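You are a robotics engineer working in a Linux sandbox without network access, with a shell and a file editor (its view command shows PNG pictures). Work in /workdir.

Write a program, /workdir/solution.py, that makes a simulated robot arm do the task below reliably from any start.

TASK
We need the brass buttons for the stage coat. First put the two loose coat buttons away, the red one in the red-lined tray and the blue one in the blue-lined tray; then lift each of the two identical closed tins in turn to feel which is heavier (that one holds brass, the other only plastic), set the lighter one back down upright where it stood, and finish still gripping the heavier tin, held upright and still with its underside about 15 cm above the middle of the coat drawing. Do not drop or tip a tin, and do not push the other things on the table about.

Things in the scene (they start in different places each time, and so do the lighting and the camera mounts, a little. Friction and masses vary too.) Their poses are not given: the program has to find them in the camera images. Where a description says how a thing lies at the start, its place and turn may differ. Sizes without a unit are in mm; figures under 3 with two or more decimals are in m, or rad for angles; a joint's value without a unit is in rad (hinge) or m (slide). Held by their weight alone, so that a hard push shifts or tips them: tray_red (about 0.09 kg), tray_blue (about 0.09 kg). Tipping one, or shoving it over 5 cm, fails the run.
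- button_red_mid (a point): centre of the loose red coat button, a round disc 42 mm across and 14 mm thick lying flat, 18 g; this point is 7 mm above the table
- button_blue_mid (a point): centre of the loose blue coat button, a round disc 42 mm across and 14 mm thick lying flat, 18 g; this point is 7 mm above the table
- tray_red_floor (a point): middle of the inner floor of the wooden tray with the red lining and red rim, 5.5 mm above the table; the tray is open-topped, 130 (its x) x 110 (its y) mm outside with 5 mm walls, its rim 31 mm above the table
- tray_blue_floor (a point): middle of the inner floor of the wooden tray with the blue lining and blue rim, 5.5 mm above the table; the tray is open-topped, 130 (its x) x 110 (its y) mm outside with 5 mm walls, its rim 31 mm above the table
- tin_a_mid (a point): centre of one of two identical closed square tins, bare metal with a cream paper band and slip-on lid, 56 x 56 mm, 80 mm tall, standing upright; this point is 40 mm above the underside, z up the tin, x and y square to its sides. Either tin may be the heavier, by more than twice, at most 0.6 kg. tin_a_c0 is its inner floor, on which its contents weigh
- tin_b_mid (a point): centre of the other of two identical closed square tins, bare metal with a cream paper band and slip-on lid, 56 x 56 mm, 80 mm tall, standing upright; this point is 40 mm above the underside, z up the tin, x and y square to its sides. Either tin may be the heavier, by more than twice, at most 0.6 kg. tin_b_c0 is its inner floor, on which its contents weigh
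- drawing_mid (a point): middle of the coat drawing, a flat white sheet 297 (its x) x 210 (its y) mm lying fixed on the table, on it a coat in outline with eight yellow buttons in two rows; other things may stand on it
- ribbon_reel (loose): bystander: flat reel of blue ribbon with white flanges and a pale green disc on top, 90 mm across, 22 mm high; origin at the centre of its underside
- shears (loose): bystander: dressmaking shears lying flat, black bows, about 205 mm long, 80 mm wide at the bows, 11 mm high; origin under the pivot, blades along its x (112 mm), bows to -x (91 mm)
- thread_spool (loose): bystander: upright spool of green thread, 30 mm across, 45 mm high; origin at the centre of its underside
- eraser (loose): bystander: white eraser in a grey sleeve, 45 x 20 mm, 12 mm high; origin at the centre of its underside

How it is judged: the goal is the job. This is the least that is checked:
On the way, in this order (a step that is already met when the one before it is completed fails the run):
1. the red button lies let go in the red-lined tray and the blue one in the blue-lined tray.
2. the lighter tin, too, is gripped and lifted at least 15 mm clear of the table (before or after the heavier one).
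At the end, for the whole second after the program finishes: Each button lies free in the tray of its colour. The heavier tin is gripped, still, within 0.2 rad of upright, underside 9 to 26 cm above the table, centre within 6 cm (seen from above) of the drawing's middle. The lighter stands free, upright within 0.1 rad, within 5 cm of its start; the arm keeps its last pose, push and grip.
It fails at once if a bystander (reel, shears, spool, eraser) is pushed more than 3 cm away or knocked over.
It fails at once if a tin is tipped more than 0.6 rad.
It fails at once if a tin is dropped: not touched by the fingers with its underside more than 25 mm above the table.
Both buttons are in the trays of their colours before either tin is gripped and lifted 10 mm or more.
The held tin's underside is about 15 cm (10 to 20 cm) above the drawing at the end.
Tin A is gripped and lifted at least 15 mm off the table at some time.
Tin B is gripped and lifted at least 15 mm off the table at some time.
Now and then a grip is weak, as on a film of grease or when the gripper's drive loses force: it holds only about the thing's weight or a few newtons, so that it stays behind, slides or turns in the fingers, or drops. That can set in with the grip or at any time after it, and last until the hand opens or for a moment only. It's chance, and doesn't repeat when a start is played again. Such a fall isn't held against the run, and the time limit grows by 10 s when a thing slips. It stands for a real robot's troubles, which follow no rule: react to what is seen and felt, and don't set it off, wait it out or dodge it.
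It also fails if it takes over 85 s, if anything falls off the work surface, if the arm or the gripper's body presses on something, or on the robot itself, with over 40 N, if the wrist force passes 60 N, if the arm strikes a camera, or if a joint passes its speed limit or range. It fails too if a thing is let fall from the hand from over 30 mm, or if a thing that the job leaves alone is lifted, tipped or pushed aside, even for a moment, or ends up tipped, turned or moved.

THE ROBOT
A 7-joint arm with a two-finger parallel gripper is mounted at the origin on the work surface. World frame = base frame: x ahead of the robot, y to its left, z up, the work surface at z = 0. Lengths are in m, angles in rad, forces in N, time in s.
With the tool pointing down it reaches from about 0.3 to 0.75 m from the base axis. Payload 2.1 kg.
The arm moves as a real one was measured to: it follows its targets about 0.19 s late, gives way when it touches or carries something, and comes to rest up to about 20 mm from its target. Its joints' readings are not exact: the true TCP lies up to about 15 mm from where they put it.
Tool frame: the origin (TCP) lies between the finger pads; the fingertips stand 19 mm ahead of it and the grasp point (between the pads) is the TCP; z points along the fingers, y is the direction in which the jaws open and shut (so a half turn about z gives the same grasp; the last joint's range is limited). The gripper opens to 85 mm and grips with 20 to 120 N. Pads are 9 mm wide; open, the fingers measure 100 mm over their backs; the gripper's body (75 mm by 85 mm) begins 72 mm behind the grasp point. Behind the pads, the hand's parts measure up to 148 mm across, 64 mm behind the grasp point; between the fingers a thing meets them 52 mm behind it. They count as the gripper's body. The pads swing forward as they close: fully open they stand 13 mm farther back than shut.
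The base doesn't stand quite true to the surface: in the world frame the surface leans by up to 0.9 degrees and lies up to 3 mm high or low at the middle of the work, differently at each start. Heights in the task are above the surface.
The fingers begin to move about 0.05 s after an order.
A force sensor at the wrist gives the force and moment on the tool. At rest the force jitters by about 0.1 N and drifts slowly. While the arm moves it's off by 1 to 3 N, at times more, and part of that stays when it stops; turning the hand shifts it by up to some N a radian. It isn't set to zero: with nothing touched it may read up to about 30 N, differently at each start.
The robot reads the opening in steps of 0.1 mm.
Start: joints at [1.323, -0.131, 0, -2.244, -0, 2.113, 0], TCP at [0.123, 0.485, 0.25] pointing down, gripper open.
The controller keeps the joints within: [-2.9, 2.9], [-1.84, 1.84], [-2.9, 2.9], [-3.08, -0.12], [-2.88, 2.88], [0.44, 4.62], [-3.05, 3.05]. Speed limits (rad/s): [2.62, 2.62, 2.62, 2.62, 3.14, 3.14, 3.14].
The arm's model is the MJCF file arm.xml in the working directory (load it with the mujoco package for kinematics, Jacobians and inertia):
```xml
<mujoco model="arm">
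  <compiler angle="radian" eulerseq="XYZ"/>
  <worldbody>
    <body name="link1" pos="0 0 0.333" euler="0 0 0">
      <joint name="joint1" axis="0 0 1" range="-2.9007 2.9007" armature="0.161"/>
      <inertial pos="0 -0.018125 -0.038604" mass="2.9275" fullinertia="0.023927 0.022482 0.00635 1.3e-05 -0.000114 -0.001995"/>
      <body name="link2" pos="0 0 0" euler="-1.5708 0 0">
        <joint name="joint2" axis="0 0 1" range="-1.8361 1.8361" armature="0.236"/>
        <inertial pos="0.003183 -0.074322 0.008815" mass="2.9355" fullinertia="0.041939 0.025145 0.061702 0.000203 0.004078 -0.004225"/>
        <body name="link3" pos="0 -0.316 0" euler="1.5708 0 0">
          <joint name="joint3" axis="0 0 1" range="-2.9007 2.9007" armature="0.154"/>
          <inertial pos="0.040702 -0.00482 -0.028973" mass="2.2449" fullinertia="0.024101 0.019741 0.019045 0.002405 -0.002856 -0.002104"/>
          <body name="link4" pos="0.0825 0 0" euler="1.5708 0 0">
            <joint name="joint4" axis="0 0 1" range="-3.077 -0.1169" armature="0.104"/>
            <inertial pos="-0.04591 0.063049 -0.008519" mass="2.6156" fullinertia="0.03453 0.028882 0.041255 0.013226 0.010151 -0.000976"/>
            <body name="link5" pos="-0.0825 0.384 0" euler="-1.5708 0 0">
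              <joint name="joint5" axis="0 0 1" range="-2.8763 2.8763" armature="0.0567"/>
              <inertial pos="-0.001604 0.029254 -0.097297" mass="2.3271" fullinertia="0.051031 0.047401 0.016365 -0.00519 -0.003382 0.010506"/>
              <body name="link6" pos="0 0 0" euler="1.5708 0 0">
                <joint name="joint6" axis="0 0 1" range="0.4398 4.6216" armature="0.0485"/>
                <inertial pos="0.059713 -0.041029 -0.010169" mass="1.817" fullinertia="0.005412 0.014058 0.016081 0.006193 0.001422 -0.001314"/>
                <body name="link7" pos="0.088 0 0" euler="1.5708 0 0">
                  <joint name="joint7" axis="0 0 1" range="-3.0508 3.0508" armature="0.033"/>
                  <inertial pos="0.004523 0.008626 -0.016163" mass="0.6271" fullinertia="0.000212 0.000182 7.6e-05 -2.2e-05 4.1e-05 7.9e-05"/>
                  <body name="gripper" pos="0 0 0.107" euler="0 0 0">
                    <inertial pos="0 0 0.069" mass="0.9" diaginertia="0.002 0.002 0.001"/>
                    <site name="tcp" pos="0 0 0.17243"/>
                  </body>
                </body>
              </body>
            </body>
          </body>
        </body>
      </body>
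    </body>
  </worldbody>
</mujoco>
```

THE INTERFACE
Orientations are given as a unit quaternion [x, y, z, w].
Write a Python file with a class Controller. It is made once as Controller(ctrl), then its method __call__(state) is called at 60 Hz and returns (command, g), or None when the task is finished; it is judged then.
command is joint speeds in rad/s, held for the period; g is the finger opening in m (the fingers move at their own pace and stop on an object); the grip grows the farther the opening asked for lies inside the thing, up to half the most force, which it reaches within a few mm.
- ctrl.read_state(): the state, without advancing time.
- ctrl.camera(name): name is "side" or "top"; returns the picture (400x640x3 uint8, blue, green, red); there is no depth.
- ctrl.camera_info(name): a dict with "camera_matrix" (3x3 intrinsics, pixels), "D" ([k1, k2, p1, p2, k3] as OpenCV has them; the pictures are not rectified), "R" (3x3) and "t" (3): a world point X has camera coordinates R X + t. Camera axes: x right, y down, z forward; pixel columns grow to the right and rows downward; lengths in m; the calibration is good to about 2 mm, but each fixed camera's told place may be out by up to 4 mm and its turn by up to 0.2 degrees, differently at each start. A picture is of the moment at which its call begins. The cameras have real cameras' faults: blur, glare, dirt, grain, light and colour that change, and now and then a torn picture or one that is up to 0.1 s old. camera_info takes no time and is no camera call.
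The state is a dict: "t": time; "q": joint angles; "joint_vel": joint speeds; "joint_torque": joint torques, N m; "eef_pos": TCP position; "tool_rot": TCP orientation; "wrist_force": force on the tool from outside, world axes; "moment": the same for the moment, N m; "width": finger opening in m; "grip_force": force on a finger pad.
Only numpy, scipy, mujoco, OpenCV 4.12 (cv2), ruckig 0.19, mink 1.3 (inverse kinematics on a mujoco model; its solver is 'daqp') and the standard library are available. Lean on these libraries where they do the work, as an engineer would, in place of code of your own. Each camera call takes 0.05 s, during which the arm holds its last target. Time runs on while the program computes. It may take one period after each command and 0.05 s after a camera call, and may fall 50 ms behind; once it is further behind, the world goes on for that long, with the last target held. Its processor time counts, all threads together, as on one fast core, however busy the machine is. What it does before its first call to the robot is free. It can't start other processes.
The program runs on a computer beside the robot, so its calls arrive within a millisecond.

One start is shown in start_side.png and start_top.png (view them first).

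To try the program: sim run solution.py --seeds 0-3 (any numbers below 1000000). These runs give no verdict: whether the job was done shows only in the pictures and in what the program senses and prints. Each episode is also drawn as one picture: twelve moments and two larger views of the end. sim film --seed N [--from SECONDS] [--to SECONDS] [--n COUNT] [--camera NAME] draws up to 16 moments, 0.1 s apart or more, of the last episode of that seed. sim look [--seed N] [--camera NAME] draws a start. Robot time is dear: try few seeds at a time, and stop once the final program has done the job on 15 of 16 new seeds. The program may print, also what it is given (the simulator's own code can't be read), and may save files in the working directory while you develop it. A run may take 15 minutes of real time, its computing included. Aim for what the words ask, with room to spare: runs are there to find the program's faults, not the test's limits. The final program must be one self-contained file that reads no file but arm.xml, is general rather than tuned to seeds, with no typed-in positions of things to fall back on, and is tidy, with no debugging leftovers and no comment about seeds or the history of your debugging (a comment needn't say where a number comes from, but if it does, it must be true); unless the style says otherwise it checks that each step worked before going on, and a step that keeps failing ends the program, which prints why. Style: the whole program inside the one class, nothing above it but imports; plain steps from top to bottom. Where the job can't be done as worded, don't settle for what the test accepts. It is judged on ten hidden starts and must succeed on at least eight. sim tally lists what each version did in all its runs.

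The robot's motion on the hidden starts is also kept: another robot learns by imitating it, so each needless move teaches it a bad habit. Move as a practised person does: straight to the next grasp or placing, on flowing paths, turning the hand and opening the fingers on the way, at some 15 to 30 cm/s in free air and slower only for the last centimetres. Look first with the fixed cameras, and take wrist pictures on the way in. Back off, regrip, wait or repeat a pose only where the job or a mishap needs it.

View /workdir/start_side.png

View /workdir/start_top.png

```bash
cd /workdir; ls -la; sim --help; cat arm.xml | head -5; nproc; python -V
```

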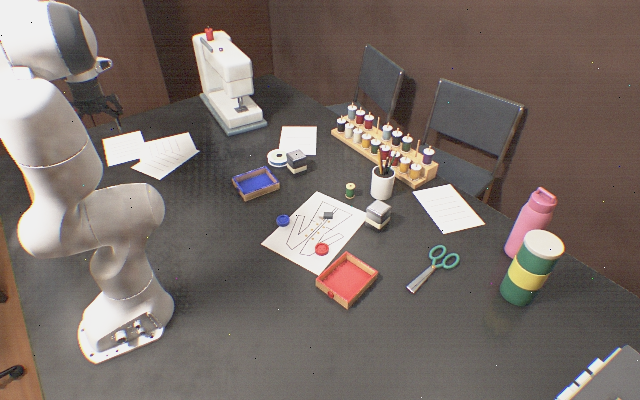

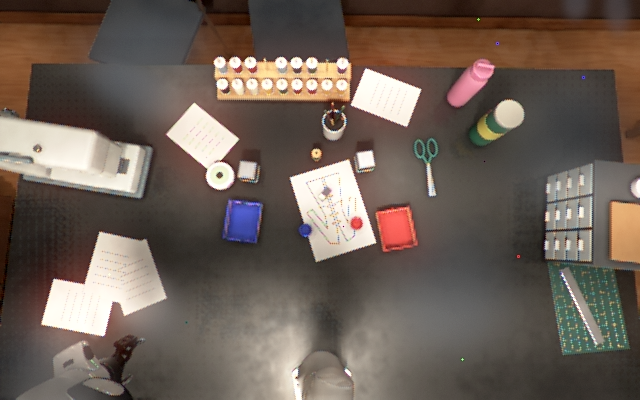

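```text
total 792
drwxr-xr-x  3 agent agent   4096 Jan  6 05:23 .
drwxr-xr-x 23 root  root    4096 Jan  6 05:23 ..
-rw-r--r--  1 agent agent   2519 Jan  1  1970 arm.xml
drwxr-xr-x  2 agent agent   4096 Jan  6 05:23 pics
-rw-r--r--  1 agent agent 435789 Jan  1  1970 start_side.png
-rw-r--r--  1 agent agent 353459 Jan  1  1970 start_top.png
usage: sim [-h] {run,look,film,tally} ...

positional arguments:
  {run,look,film,tally}

options:
  -h, --help            show this help message and exit
<mujoco model="arm">
  <compiler angle="radian" eulerseq="XYZ"/>
  <worldbody>
    <body name="link1" pos="0 0 0.333" euler="0 0 0">
      <joint name="joint1" axis="0 0 1" range="-2.9007 2.9007" armature="0.161"/>
4
Python 3.13.15
```

```bash
cd /workdir; sim run --help; sim look --help; sim film --help; ls pics; time sim look --seed 1; ls pics; sim tally
```

```text
usage: sim run [-h] [--seeds SEEDS] [--film] program

positional arguments:
  program

options:
  -h, --help     show this help message and exit
  --seeds SEEDS
  --film
usage: sim look [-h] [--seed SEED] [--camera CAMERA]

options:
  -h, --help       show this help message and exit
  --seed SEED
  --camera CAMERA
usage: sim film [-h] [--seed SEED] [--from START] [--to STOP] [--n N]
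                [--camera CAMERA]

options:
  -h, --help       show this help message and exit
  --seed SEED
  --from START
  --to STOP
  --n N
  --camera CAMERA
picture: /workdir/pics/look_1.png
look_1.png
no runs yet

real	0m4.079s
user	0m0.042s
sys	0m0.016s
```

View /workdir/pics/look_1.png

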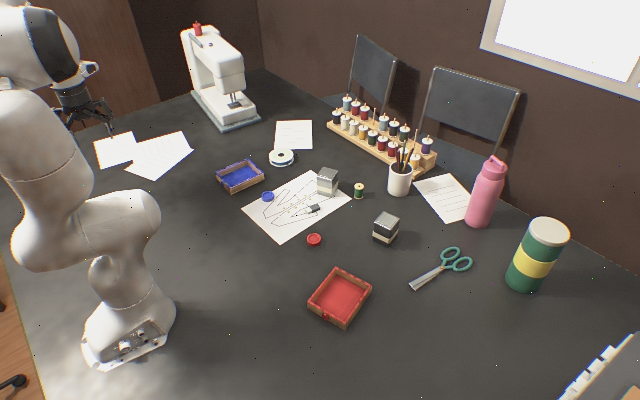

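```bash
cd /workdir; mkdir -p data; cat > cap.py <<'E'
import numpy as np, pickle, os, time
class Controller:
    def __init__(s, ctrl):
        d={'state':ctrl.read_state()}
        for n in ('top','side'):
            d[n+'_info']=ctrl.camera_info(n); d[n]=[]
        for i in range(5):
            for n in ('top','side'): d[n].append(ctrl.camera(n))
        k=int(abs(d['top_info']['t'][0])*1e7)
        pickle.dump(d,open(f'/workdir/data/c{k}.pkl','wb'))
        print('saved',k, ctrl.read_state()['t'])
        if len(os.listdir('/workdir/data'))<3: print(d['state'],d['top_info'],d['side_info'])
    def __call__(s,st): return None
E
time sim run cap.py --seeds 0-11; ls data pics
```

```text
seed 0: ran (1.8 s)
  peaks (forces smoothed over 0.04 s; joint_speed as a share of its limit): {'wrist_N': 0.05, 'joint_speed': 0.0}
  printed:
    saved 156713 0.5
seed 1: ran (1.8 s)
  peaks (forces smoothed over 0.04 s; joint_speed as a share of its limit): {'wrist_N': 0.03, 'joint_speed': 0.0}
  printed:
    saved 50183 0.5
    {'t': 0.0, 'q': array([ 1.32300131e+00, -1.26984730e-01,  6.58319819e-05, -2.24306219e+00,
            2.24350708e-06,  2.11280285e+00, -3.14433531e-06]), 'joint_vel': array([-0.00059454,  0.00015559,  0.00062221,  0.00084403,  0.00019571,
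            0.00100267,  0.00045129]), 'joint_torque': array([ -0.33767656, -26.79688097,  -0.47703194,  23.40540487,
             0.69166155,   2.45518291,  -0.06368302]), 'eef_pos': array([0.12260282, 0.4847387 , 0.24856221]), 'tool_rot': array([ 0.78904954,  0.61432739, -0.00128995,  0.00100837]), 'wrist_force': array([ 0.64701346, -4.22030376, -1.90197682]), 'moment': array([-0.04591192,  0.00320282, -0.0430857 ]), 'grip_force': 0.0, 'width': 0.0854} {'camera_matrix': array([[360.09444444,   0.        , 323.37777778],
           [  0.        , 359.63888889, 199.73888889],
           [  0.        ,   0.        ,   1.        ]]), 'D': array([-0.0562 ,  0.06441,  0.0006 ,  0.00081, -0.02084]), 'R': array([[-0.02006329, -0.99979779, -0.0013548 ],
           [-0.99019666,  0.02005794, -0.13823262],
           [ 0.13823184, -0.00143188, -0.99039886]]), 't': array([0.00501834, 0.57145338, 1.14141861])} {'camera_matrix': array([[386.42222222,   0.        , 321.1       ],
           [  0.        , 386.56111111, 199.57777778],
           [  0.        ,   0.        ,   1.        ]]), 'D': array([ 8.700e-03, -5.664e-02, -3.500e-04,  8.000e-05,  3.764e-02]), 'R': array([[ 0.76062799, -0.64855108, -0.02874986],
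           [-0.45907722, -0.50604231, -0.73018442],
           [ 0.45901325,  0.56859711, -0.68264498]]), 't': array([-0.4358296 ,  0.29831289,  0.96566352])}
seed 2: ran (1.8 s)
  peaks (forces smoothed over 0.04 s; joint_speed as a share of its limit): {'wrist_N': 0.03, 'joint_speed': 0.0}
  printed:
    saved 271597 0.5
seed 3: ran (1.8 s)
  peaks (forces smoothed over 0.04 s; joint_speed as a share of its limit): {'wrist_N': 0.02, 'joint_speed': 0.0}
  printed:
    saved 42106 0.5
    {'t': 0.0, 'q': array([ 1.32300414e+00, -1.27010275e-01, -1.35175616e-06, -2.24305980e+00,
            1.24762777e-05,  2.11279246e+00,  4.48521783e-06]), 'joint_vel': array([ 7.37978929e-05,  2.43027151e-04, -2.77153837e-04, -2.57120819e-04,
            4.43819486e-05, -1.18664208e-04, -3.15841597e-04]), 'joint_torque': array([  0.35304904, -27.11070718,   0.27789225,  23.28507274,
             0.69302755,   2.43084318,  -0.06237578]), 'eef_pos': array([0.12263119, 0.48473176, 0.24857518]), 'tool_rot': array([ 0.78907312,  0.61429712, -0.00128836,  0.00099613]), 'wrist_force': array([2.08522954, 0.01061433, 0.23184302]), 'moment': array([-0.00107458, -0.03188263, -0.0208475 ]), 'grip_force': 0.0, 'width': 0.0854} {'camera_matrix': array([[360.09444444,   0.        , 323.37777778],
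           [  0.        , 359.63888889, 199.73888889],
           [  0.        ,   0.        ,   1.        ]]), 'D': array([-0.0562 ,  0.06441,  0.0006 ,  0.00081, -0.02084]), 'R': array([[ 0.02336002, -0.99964863, -0.01252672],
           [-0.99114808, -0.02151973, -0.13100527],
           [ 0.13068967,  0.01547612, -0.99130253]]), 't': array([-0.00421062,  0.55250582,  1.14491443])} {'camera_matrix': array([[386.42222222,   0.        , 321.1       ],
           [  0.        , 386.56111111, 199.57777778],
           [  0.        ,   0.        ,   1.        ]]), 'D': array([ 8.700e-03, -5.664e-02, -3.500e-04,  8.000e-05,  3.764e-02]), 'R': array([[ 0.76139241, -0.64803851,  0.01810233],
           [-0.41727202, -0.5112485 , -0.75133816],
           [ 0.49615085,  0.56450958, -0.65966906]]), 't': array([-0.44057631,  0.26900325,  0.93834699])}
seed 4: ran (1.8 s)
  peaks (forces smoothed over 0.04 s; joint_speed as a share of its limit): {'wrist_N': 0.03, 'joint_speed': 0.0}
  printed:
    saved 72108 0.5
seed 5: ran (1.8 s)
  peaks (forces smoothed over 0.04 s; joint_speed as a share of its limit): {'wrist_N': 0.04, 'joint_speed': 0.0}
  printed:
    saved 76402 0.5
seed 6: ran (1.8 s)
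  peaks (forces smoothed over 0.04 s; joint_speed as a share of its limit): {'wrist_N': 0.04, 'joint_speed': 0.0}
  printed:
    saved 274409 0.5
seed 7: ran (1.8 s)
  peaks (forces smoothed over 0.04 s; joint_speed as a share of its limit): {'wrist_N': 0.04, 'joint_speed': 0.0}
  printed:
    saved 105638 0.5
seed 8: ran (1.8 s)
  peaks (forces smoothed over 0.04 s; joint_speed as a share of its limit): {'wrist_N': 0.05, 'joint_speed': 0.0}
  printed:
    saved 391816 0.5
seed 9: ran (1.8 s)
  peaks (forces smoothed over 0.04 s; joint_speed as a share of its limit): {'wrist_N': 0.03, 'joint_speed': 0.0}
  printed:
    saved 26249 0.5
seed 10: ran (1.8 s)
  peaks (forces smoothed over 0.04 s; joint_speed as a share of its limit): {'wrist_N': 0.03, 'joint_speed': 0.0}
  printed:
    saved 368667 0.5
seed 11: ran (1.8 s)
  peaks (forces smoothed over 0.04 s; joint_speed as a share of its limit): {'wrist_N': 0.05, 'joint_speed': 0.0}
  printed:
    saved 69196 0.5
12 run
data:
c105638.pkl
c156713.pkl
c26249.pkl
c271597.pkl
c274409.pkl
c368667.pkl
c391816.pkl
c42106.pkl
c50183.pkl
c69196.pkl
c72108.pkl
c76402.pkl

pics:
look_1.png

real	0m36.538s
user	0m0.034s
sys	0m0.026s
```

```bash
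cd /workdir; i=0; for k in 156713 50183 271597 42106 72108 76402 274409 105638 391816 26249 368667 69196; do mv data/c$k.pkl data/s$i.pkl; i=$((i+1)); done
cat > viz.py <<'E'
import numpy as np, pickle, cv2, sys
def proj(info,X):
    p,_=cv2.projectPoints(np.asarray(X,float).reshape(-1,3),cv2.Rodrigues(info['R'])[0],info['t'],info['camera_matrix'],info['D']); return p.reshape(-1,2)
def ortho(img,info,z=0,res=0.0015,x0=0.2,x1=0.9,y0=-0.5,y1=0.5):
    xs=np.arange(x1,x0,-res); ys=np.arange(y1,y0,-res)
    X,Y=np.meshgrid(xs,ys,indexing='ij')
    p=proj(info,np.stack([X,Y,np.full_like(X,z)],-1)).reshape(*X.shape,2).astype(np.float32)
    return cv2.remap(img,p[...,0],p[...,1],cv2.INTER_CUBIC)
if __name__=='__main__':
  for g in range(2):
    t=[]
    for i in range(6*g,6*g+6):
        d=pickle.load(open(f'data/s{i}.pkl','rb'))
        t.append(ortho(np.median(d['top'],0).astype(np.uint8),d['top_info']))
    cv2.imwrite(f'pics/o{g}.png',np.vstack([np.hstack(t[:3]),np.hstack(t[3:])]))
    t=[]
    for i in range(6*g,6*g+6):
        d=pickle.load(open(f'data/s{i}.pkl','rb'))
        t.append(cv2.resize(np.median(d['side'],0).astype(np.uint8)[110:350,180:500],None,fx=2,fy=2,interpolation=cv2.INTER_CUBIC))
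    cv2.imwrite(f'pics/sd{g}.png',np.vstack([np.hstack(t[:3]),np.hstack(t[3:])]))
E
python viz.py
```

View /workdir/pics/o0.png

View /workdir/pics/o1.png

View /workdir/pics/sd0.png

View /workdir/pics/sd1.png

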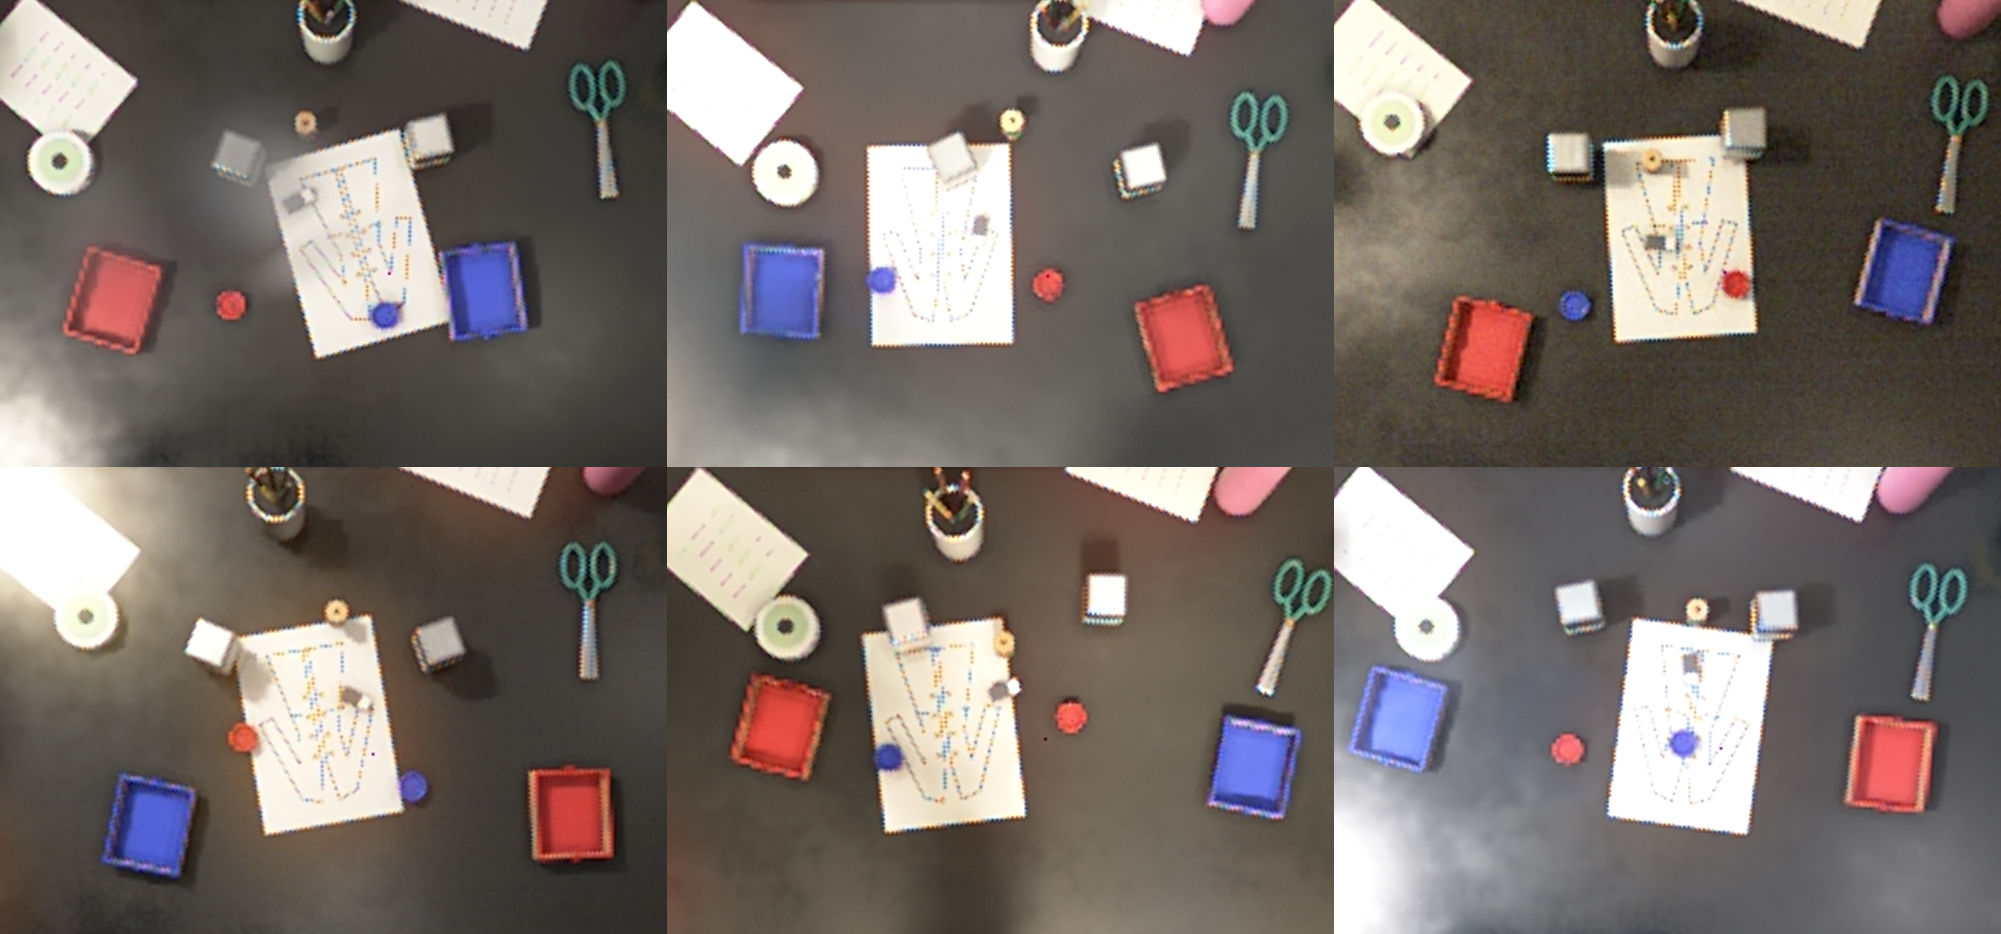

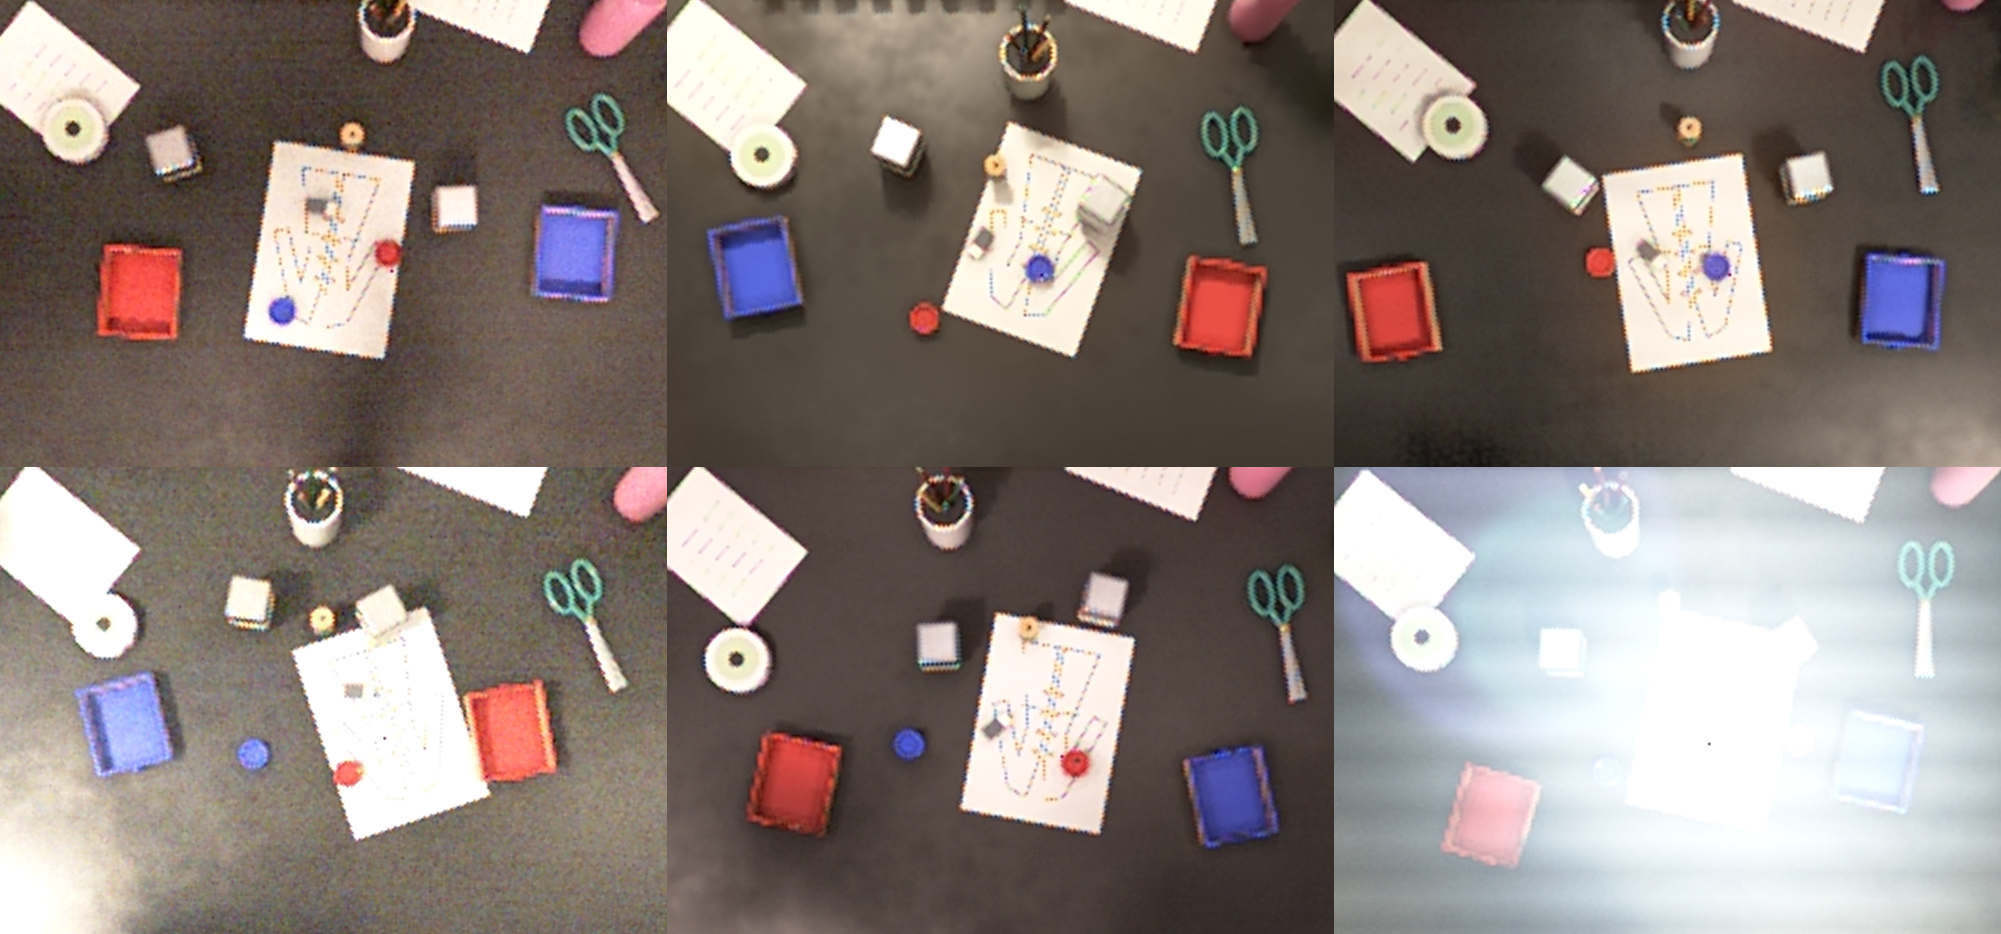

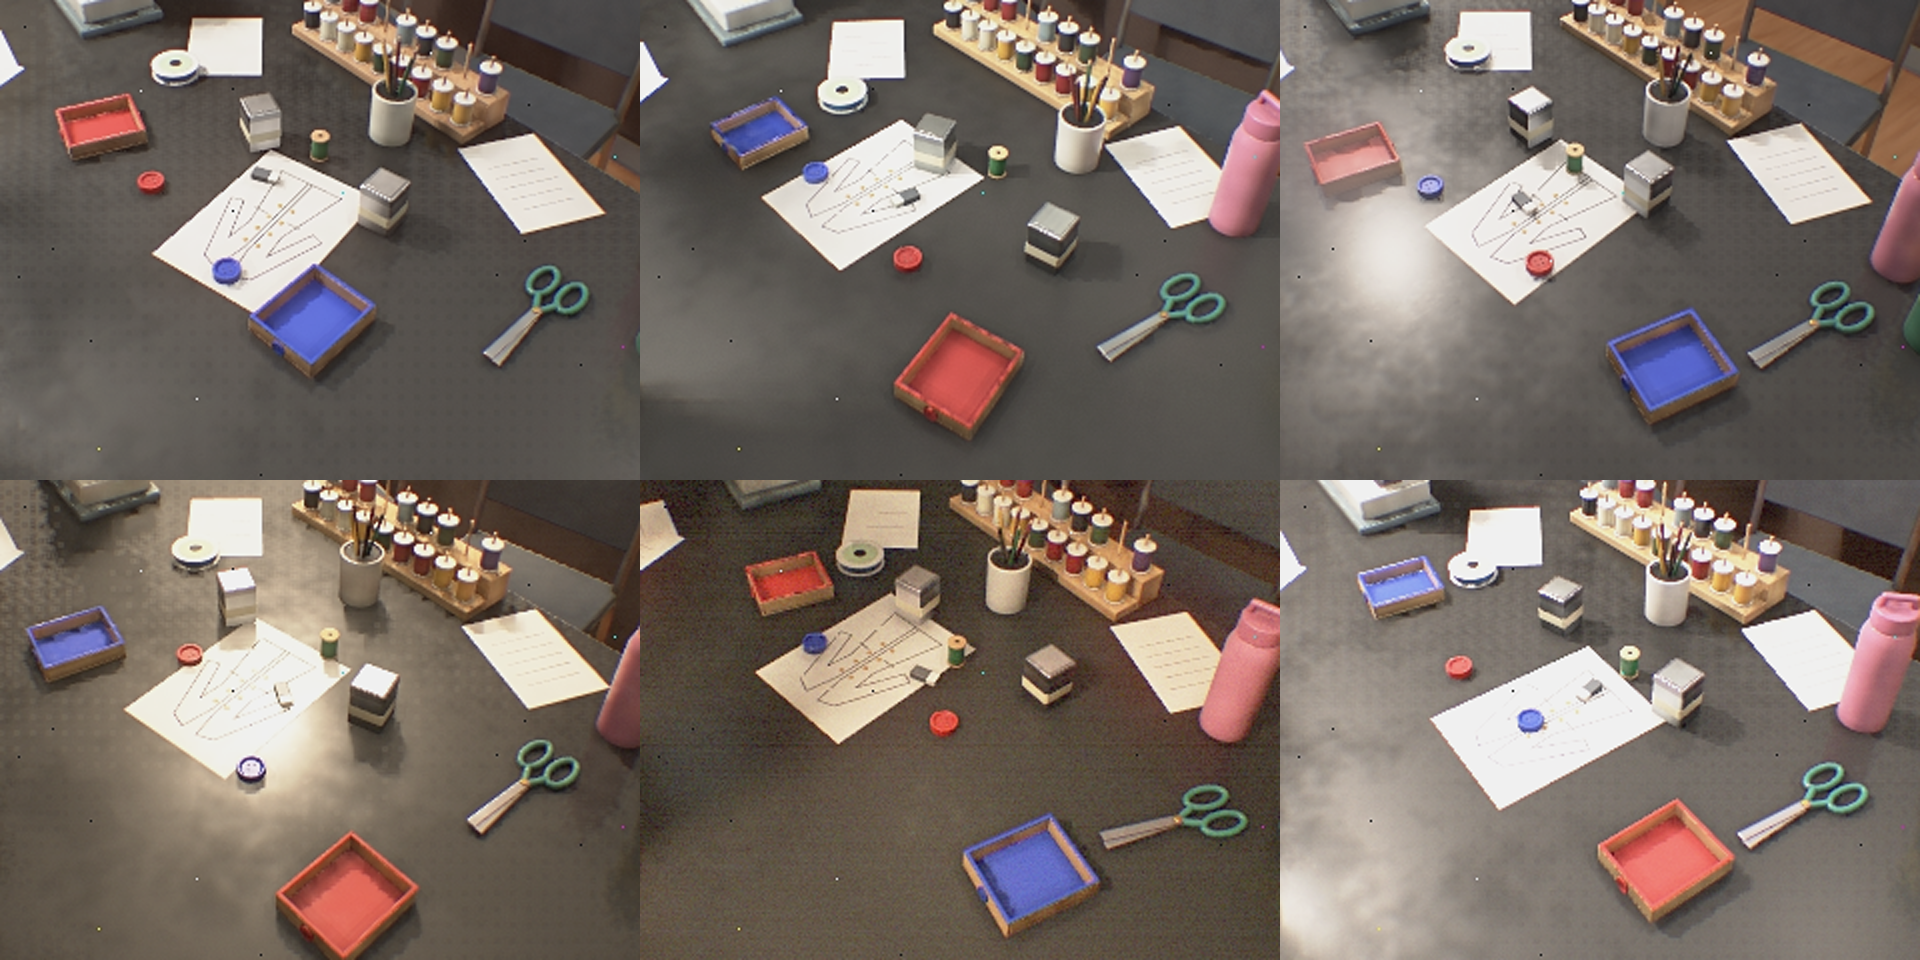

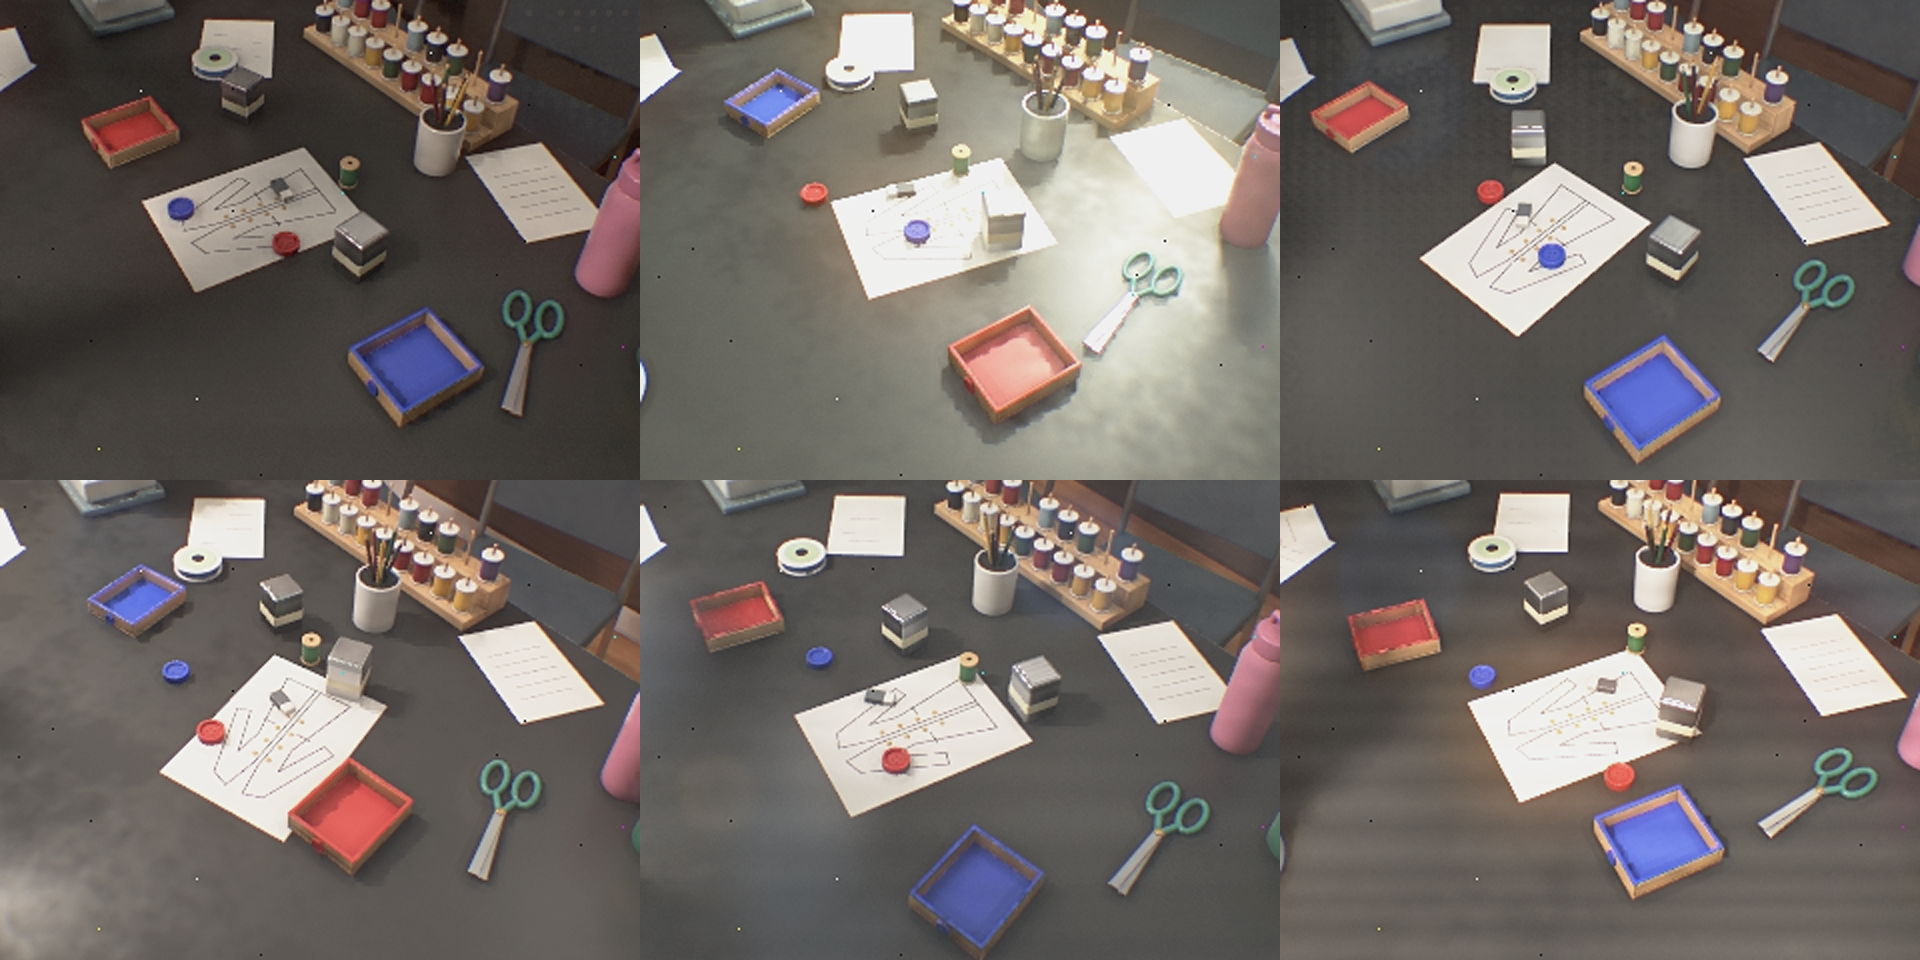

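```bash
cd /workdir; cat > ident.py <<'E'
import numpy as np, pickle, mujoco
from scipy.spatial.transform import Rotation as Ro
class Controller:
    def __init__(s, ctrl):
        s.c=ctrl; s.m=mujoco.MjModel.from_xml_path('arm.xml'); s.d=mujoco.MjData(s.m); s.g=s.run(); s.log=[]; s.pics=[]
    def fk(s,q):
        s.d.qpos[:]=q; mujoco.mj_kinematics(s.m,s.d); mujoco.mj_comPos(s.m,s.d)
        return s.d.site_xpos[0].copy(), s.d.site_xmat[0].reshape(3,3).copy()
    def ik(s,q,p,yaw):
        R=Ro.from_euler('xz',[np.pi,yaw]).as_matrix(); q=q.copy()
        for i in range(4):
            P,Q=s.fk(q); J=np.zeros((6,7)); mujoco.mj_jacSite(s.m,s.d,J[:3],J[3:],0)
            e=np.r_[p-P,Ro.from_matrix(R@Q.T).as_rotvec()]; k=[0,1,3,4,5,6]
            q[k]+=np.linalg.solve(J[:,k],e)
        return q
    def snap(s):
        s.pics.append(dict(st=s.c.read_state(),top=[s.c.camera('top') for i in range(2)],side=[s.c.camera('side') for i in range(2)]))
    def run(s):
        s.snap()
        qt=s.st['q'].copy(); p=s.st['eef_pos'].copy(); yaw=1.323
        for P,Y,T,g in [((0.45,0.1,0.15),0,2.2,.085),((0.43,0.05,0.07),-.6,1,.085),((0.42,-0.1,0.07),-.6,1,.085),((0.42,-0.1,0.07),0.9,1.5,.085),((0.62,-0.15,0.16),0,1.5,.085),((0.62,0.15,0.16),0,1.8,.085),((0.45,0.0,0.1),0,1.8,.06)]:
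            P=np.array(P); n=int(T*60)
            for i in range(n+60):
                u=min(1,(i+1)/n); u=u**3*(10-15*u+6*u*u)
                qn=s.ik(qt,p+(P-p)*u,yaw+(Y-yaw)*u); v=(qn-qt)*60; qt=qn
                s.log.append((s.st,qt.copy(),p+(P-p)*u))
                yield v,g
            p,yaw=P,Y; print(P, np.round((s.st['eef_pos']-P)*1e3,1), np.round(s.st['q']-qt,4), s.st['wrist_force'].round(2)); s.snap()
        info={n:s.c.camera_info(n) for n in ('top','side')}
        pickle.dump((s.log,s.pics,info),open('data/id%d.pkl'%int(abs(info['top']['t'][0])*1e7),'wb'))
    def __call__(s,st):
        s.st=st
        return next(s.g,None)
E
sim run ident.py --seeds 0-2; ls data pics
```

```text
seed 0: ran (20.7 s)
  peaks (forces smoothed over 0.04 s; joint_speed as a share of its limit): {'wrist_N': 1.44, 'joint_speed': 0.57}
  printed:
    [0.45 0.1  0.15] [-6.  -2.1 -1.1] [ 0.0072 -0.0098 -0.0092 -0.0121  0.     -0.0071 -0.0224] [ 3.6   3.07 -7.45]
    [0.43 0.05 0.07] [-0.9 -0.5 -1.1] [ 0.0085  0.0071 -0.0092  0.0104  0.     -0.0182 -0.0214] [ 3.18  1.92 -7.51]
    [ 0.42 -0.1   0.07] [-2.   0.  -2.9] [ 0.0043  0.0099 -0.0053  0.0073  0.     -0.0129  0.0118] [ 3.5   2.31 -7.4 ]
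    [ 0.42 -0.1   0.07] [-2.   0.  -2.9] [ 0.0043  0.0099 -0.0052  0.0073  0.     -0.0129  0.0146] [ 2.94  4.14 -7.11]
    [ 0.62 -0.15  0.16] [ 0.4  0.3 -2.9] [ 0.0061 -0.0094 -0.0052 -0.0276  0.      0.039  -0.0207] [ 3.69  3.22 -7.2 ]
    [0.62 0.15 0.16] [-0.6  0.9 -2.1] [-0.0058 -0.0122  0.0071 -0.0297  0.      0.0381 -0.0209] [ 3.62  2.95 -7.47]
    [0.45 0.   0.1 ] [ 2.9  2.8 -4.3] [ 0.006   0.0276  0.0001  0.0263  0.     -0.0183  0.0189] [ 3.75  2.8  -7.28]
seed 1: ran (20.7 s)
  peaks (forces smoothed over 0.04 s; joint_speed as a share of its limit): {'wrist_N': 1.44, 'joint_speed': 0.57}
  printed:
    [0.45 0.1  0.15] [-6.  -2.1 -1.1] [ 0.0072 -0.0098 -0.0092 -0.0121  0.     -0.0071 -0.0223] [-0.7  -3.95 -1.72]
    [0.43 0.05 0.07] [-0.9 -0.5 -1.1] [ 0.0085  0.0071 -0.0092  0.0105  0.     -0.0182 -0.0214] [-0.96 -3.54 -1.72]
    [ 0.42 -0.1   0.07] [-2.  -0.  -2.9] [ 0.0043  0.0099 -0.0053  0.0074  0.     -0.0129  0.0119] [-1.1  -3.65 -1.62]
    [ 0.42 -0.1   0.07] [-2.   0.  -2.9] [ 0.0043  0.0099 -0.0052  0.0074  0.     -0.0129  0.0146] [ 0.08 -4.37 -1.83]
    [ 0.62 -0.15  0.16] [ 0.4  0.3 -2.8] [ 0.0061 -0.0094 -0.0052 -0.0276  0.      0.039  -0.0207] [-0.79 -4.21 -1.67]
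    [0.62 0.15 0.16] [-0.6  0.9 -2.1] [-0.0057 -0.0122  0.0071 -0.0297  0.      0.0381 -0.0209] [-0.86 -4.21 -2.08]
    [0.45 0.   0.1 ] [ 2.9  2.7 -4.2] [ 0.0059  0.0275  0.0001  0.0264 -0.     -0.0184  0.019 ] [-0.6  -4.16 -1.83]
seed 2: ran (20.78 s, 0.08 s of it while the program computed)
  peaks (forces smoothed over 0.04 s; joint_speed as a share of its limit): {'wrist_N': 1.44, 'joint_speed': 0.57}
  printed:
    [0.45 0.1  0.15] [-6.  -2.1 -1. ] [ 0.0072 -0.0098 -0.0092 -0.012   0.     -0.0072 -0.0224] [-0.66 -1.92 -6.38]
    [0.43 0.05 0.07] [-0.9 -0.5 -1.1] [ 0.0085  0.0071 -0.0092  0.0104  0.     -0.0182 -0.0214] [-0.66 -1.67 -6.34]
    [ 0.42 -0.1   0.07] [-2.1  0.  -2.9] [ 0.0043  0.0099 -0.0053  0.0073  0.     -0.0129  0.0119] [-0.99 -1.72 -6.25]
    [ 0.42 -0.1   0.07] [-2.   0.  -2.9] [ 0.0043  0.0099 -0.0052  0.0073  0.     -0.0129  0.0146] [-0.3  -1.73 -6.29]
    [ 0.62 -0.15  0.16] [ 0.4  0.3 -2.9] [ 0.0061 -0.0094 -0.0052 -0.0276  0.      0.039  -0.0207] [-0.64 -1.8  -6.34]
    [0.62 0.15 0.16] [-0.6  0.9 -2.1] [-0.0058 -0.0122  0.0071 -0.0297  0.      0.0381 -0.0209] [-0.68 -1.67 -6.14]
    [0.45 0.   0.1 ] [ 2.9  2.8 -4.3] [ 0.0059  0.0276  0.0001  0.0263  0.     -0.0184  0.0189] [-0.67 -1.72 -6.18]
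seed 0 drawn, picture: /workdir/pics/film_15_0.png
seed 1 drawn, picture: /workdir/pics/film_15_1.png
seed 2 drawn, picture: /workdir/pics/film_15_2.png
3 run
data:
id156713.pkl
id271597.pkl
id50183.pkl
s0.pkl
s1.pkl
s10.pkl
s11.pkl
s2.pkl
s3.pkl
s4.pkl
s5.pkl
s6.pkl
s7.pkl
s8.pkl
s9.pkl

pics:
film_15_0.png
film_15_1.png
film_15_2.png
look_1.png
o0.png
o1.png
sd0.png
sd1.png
```

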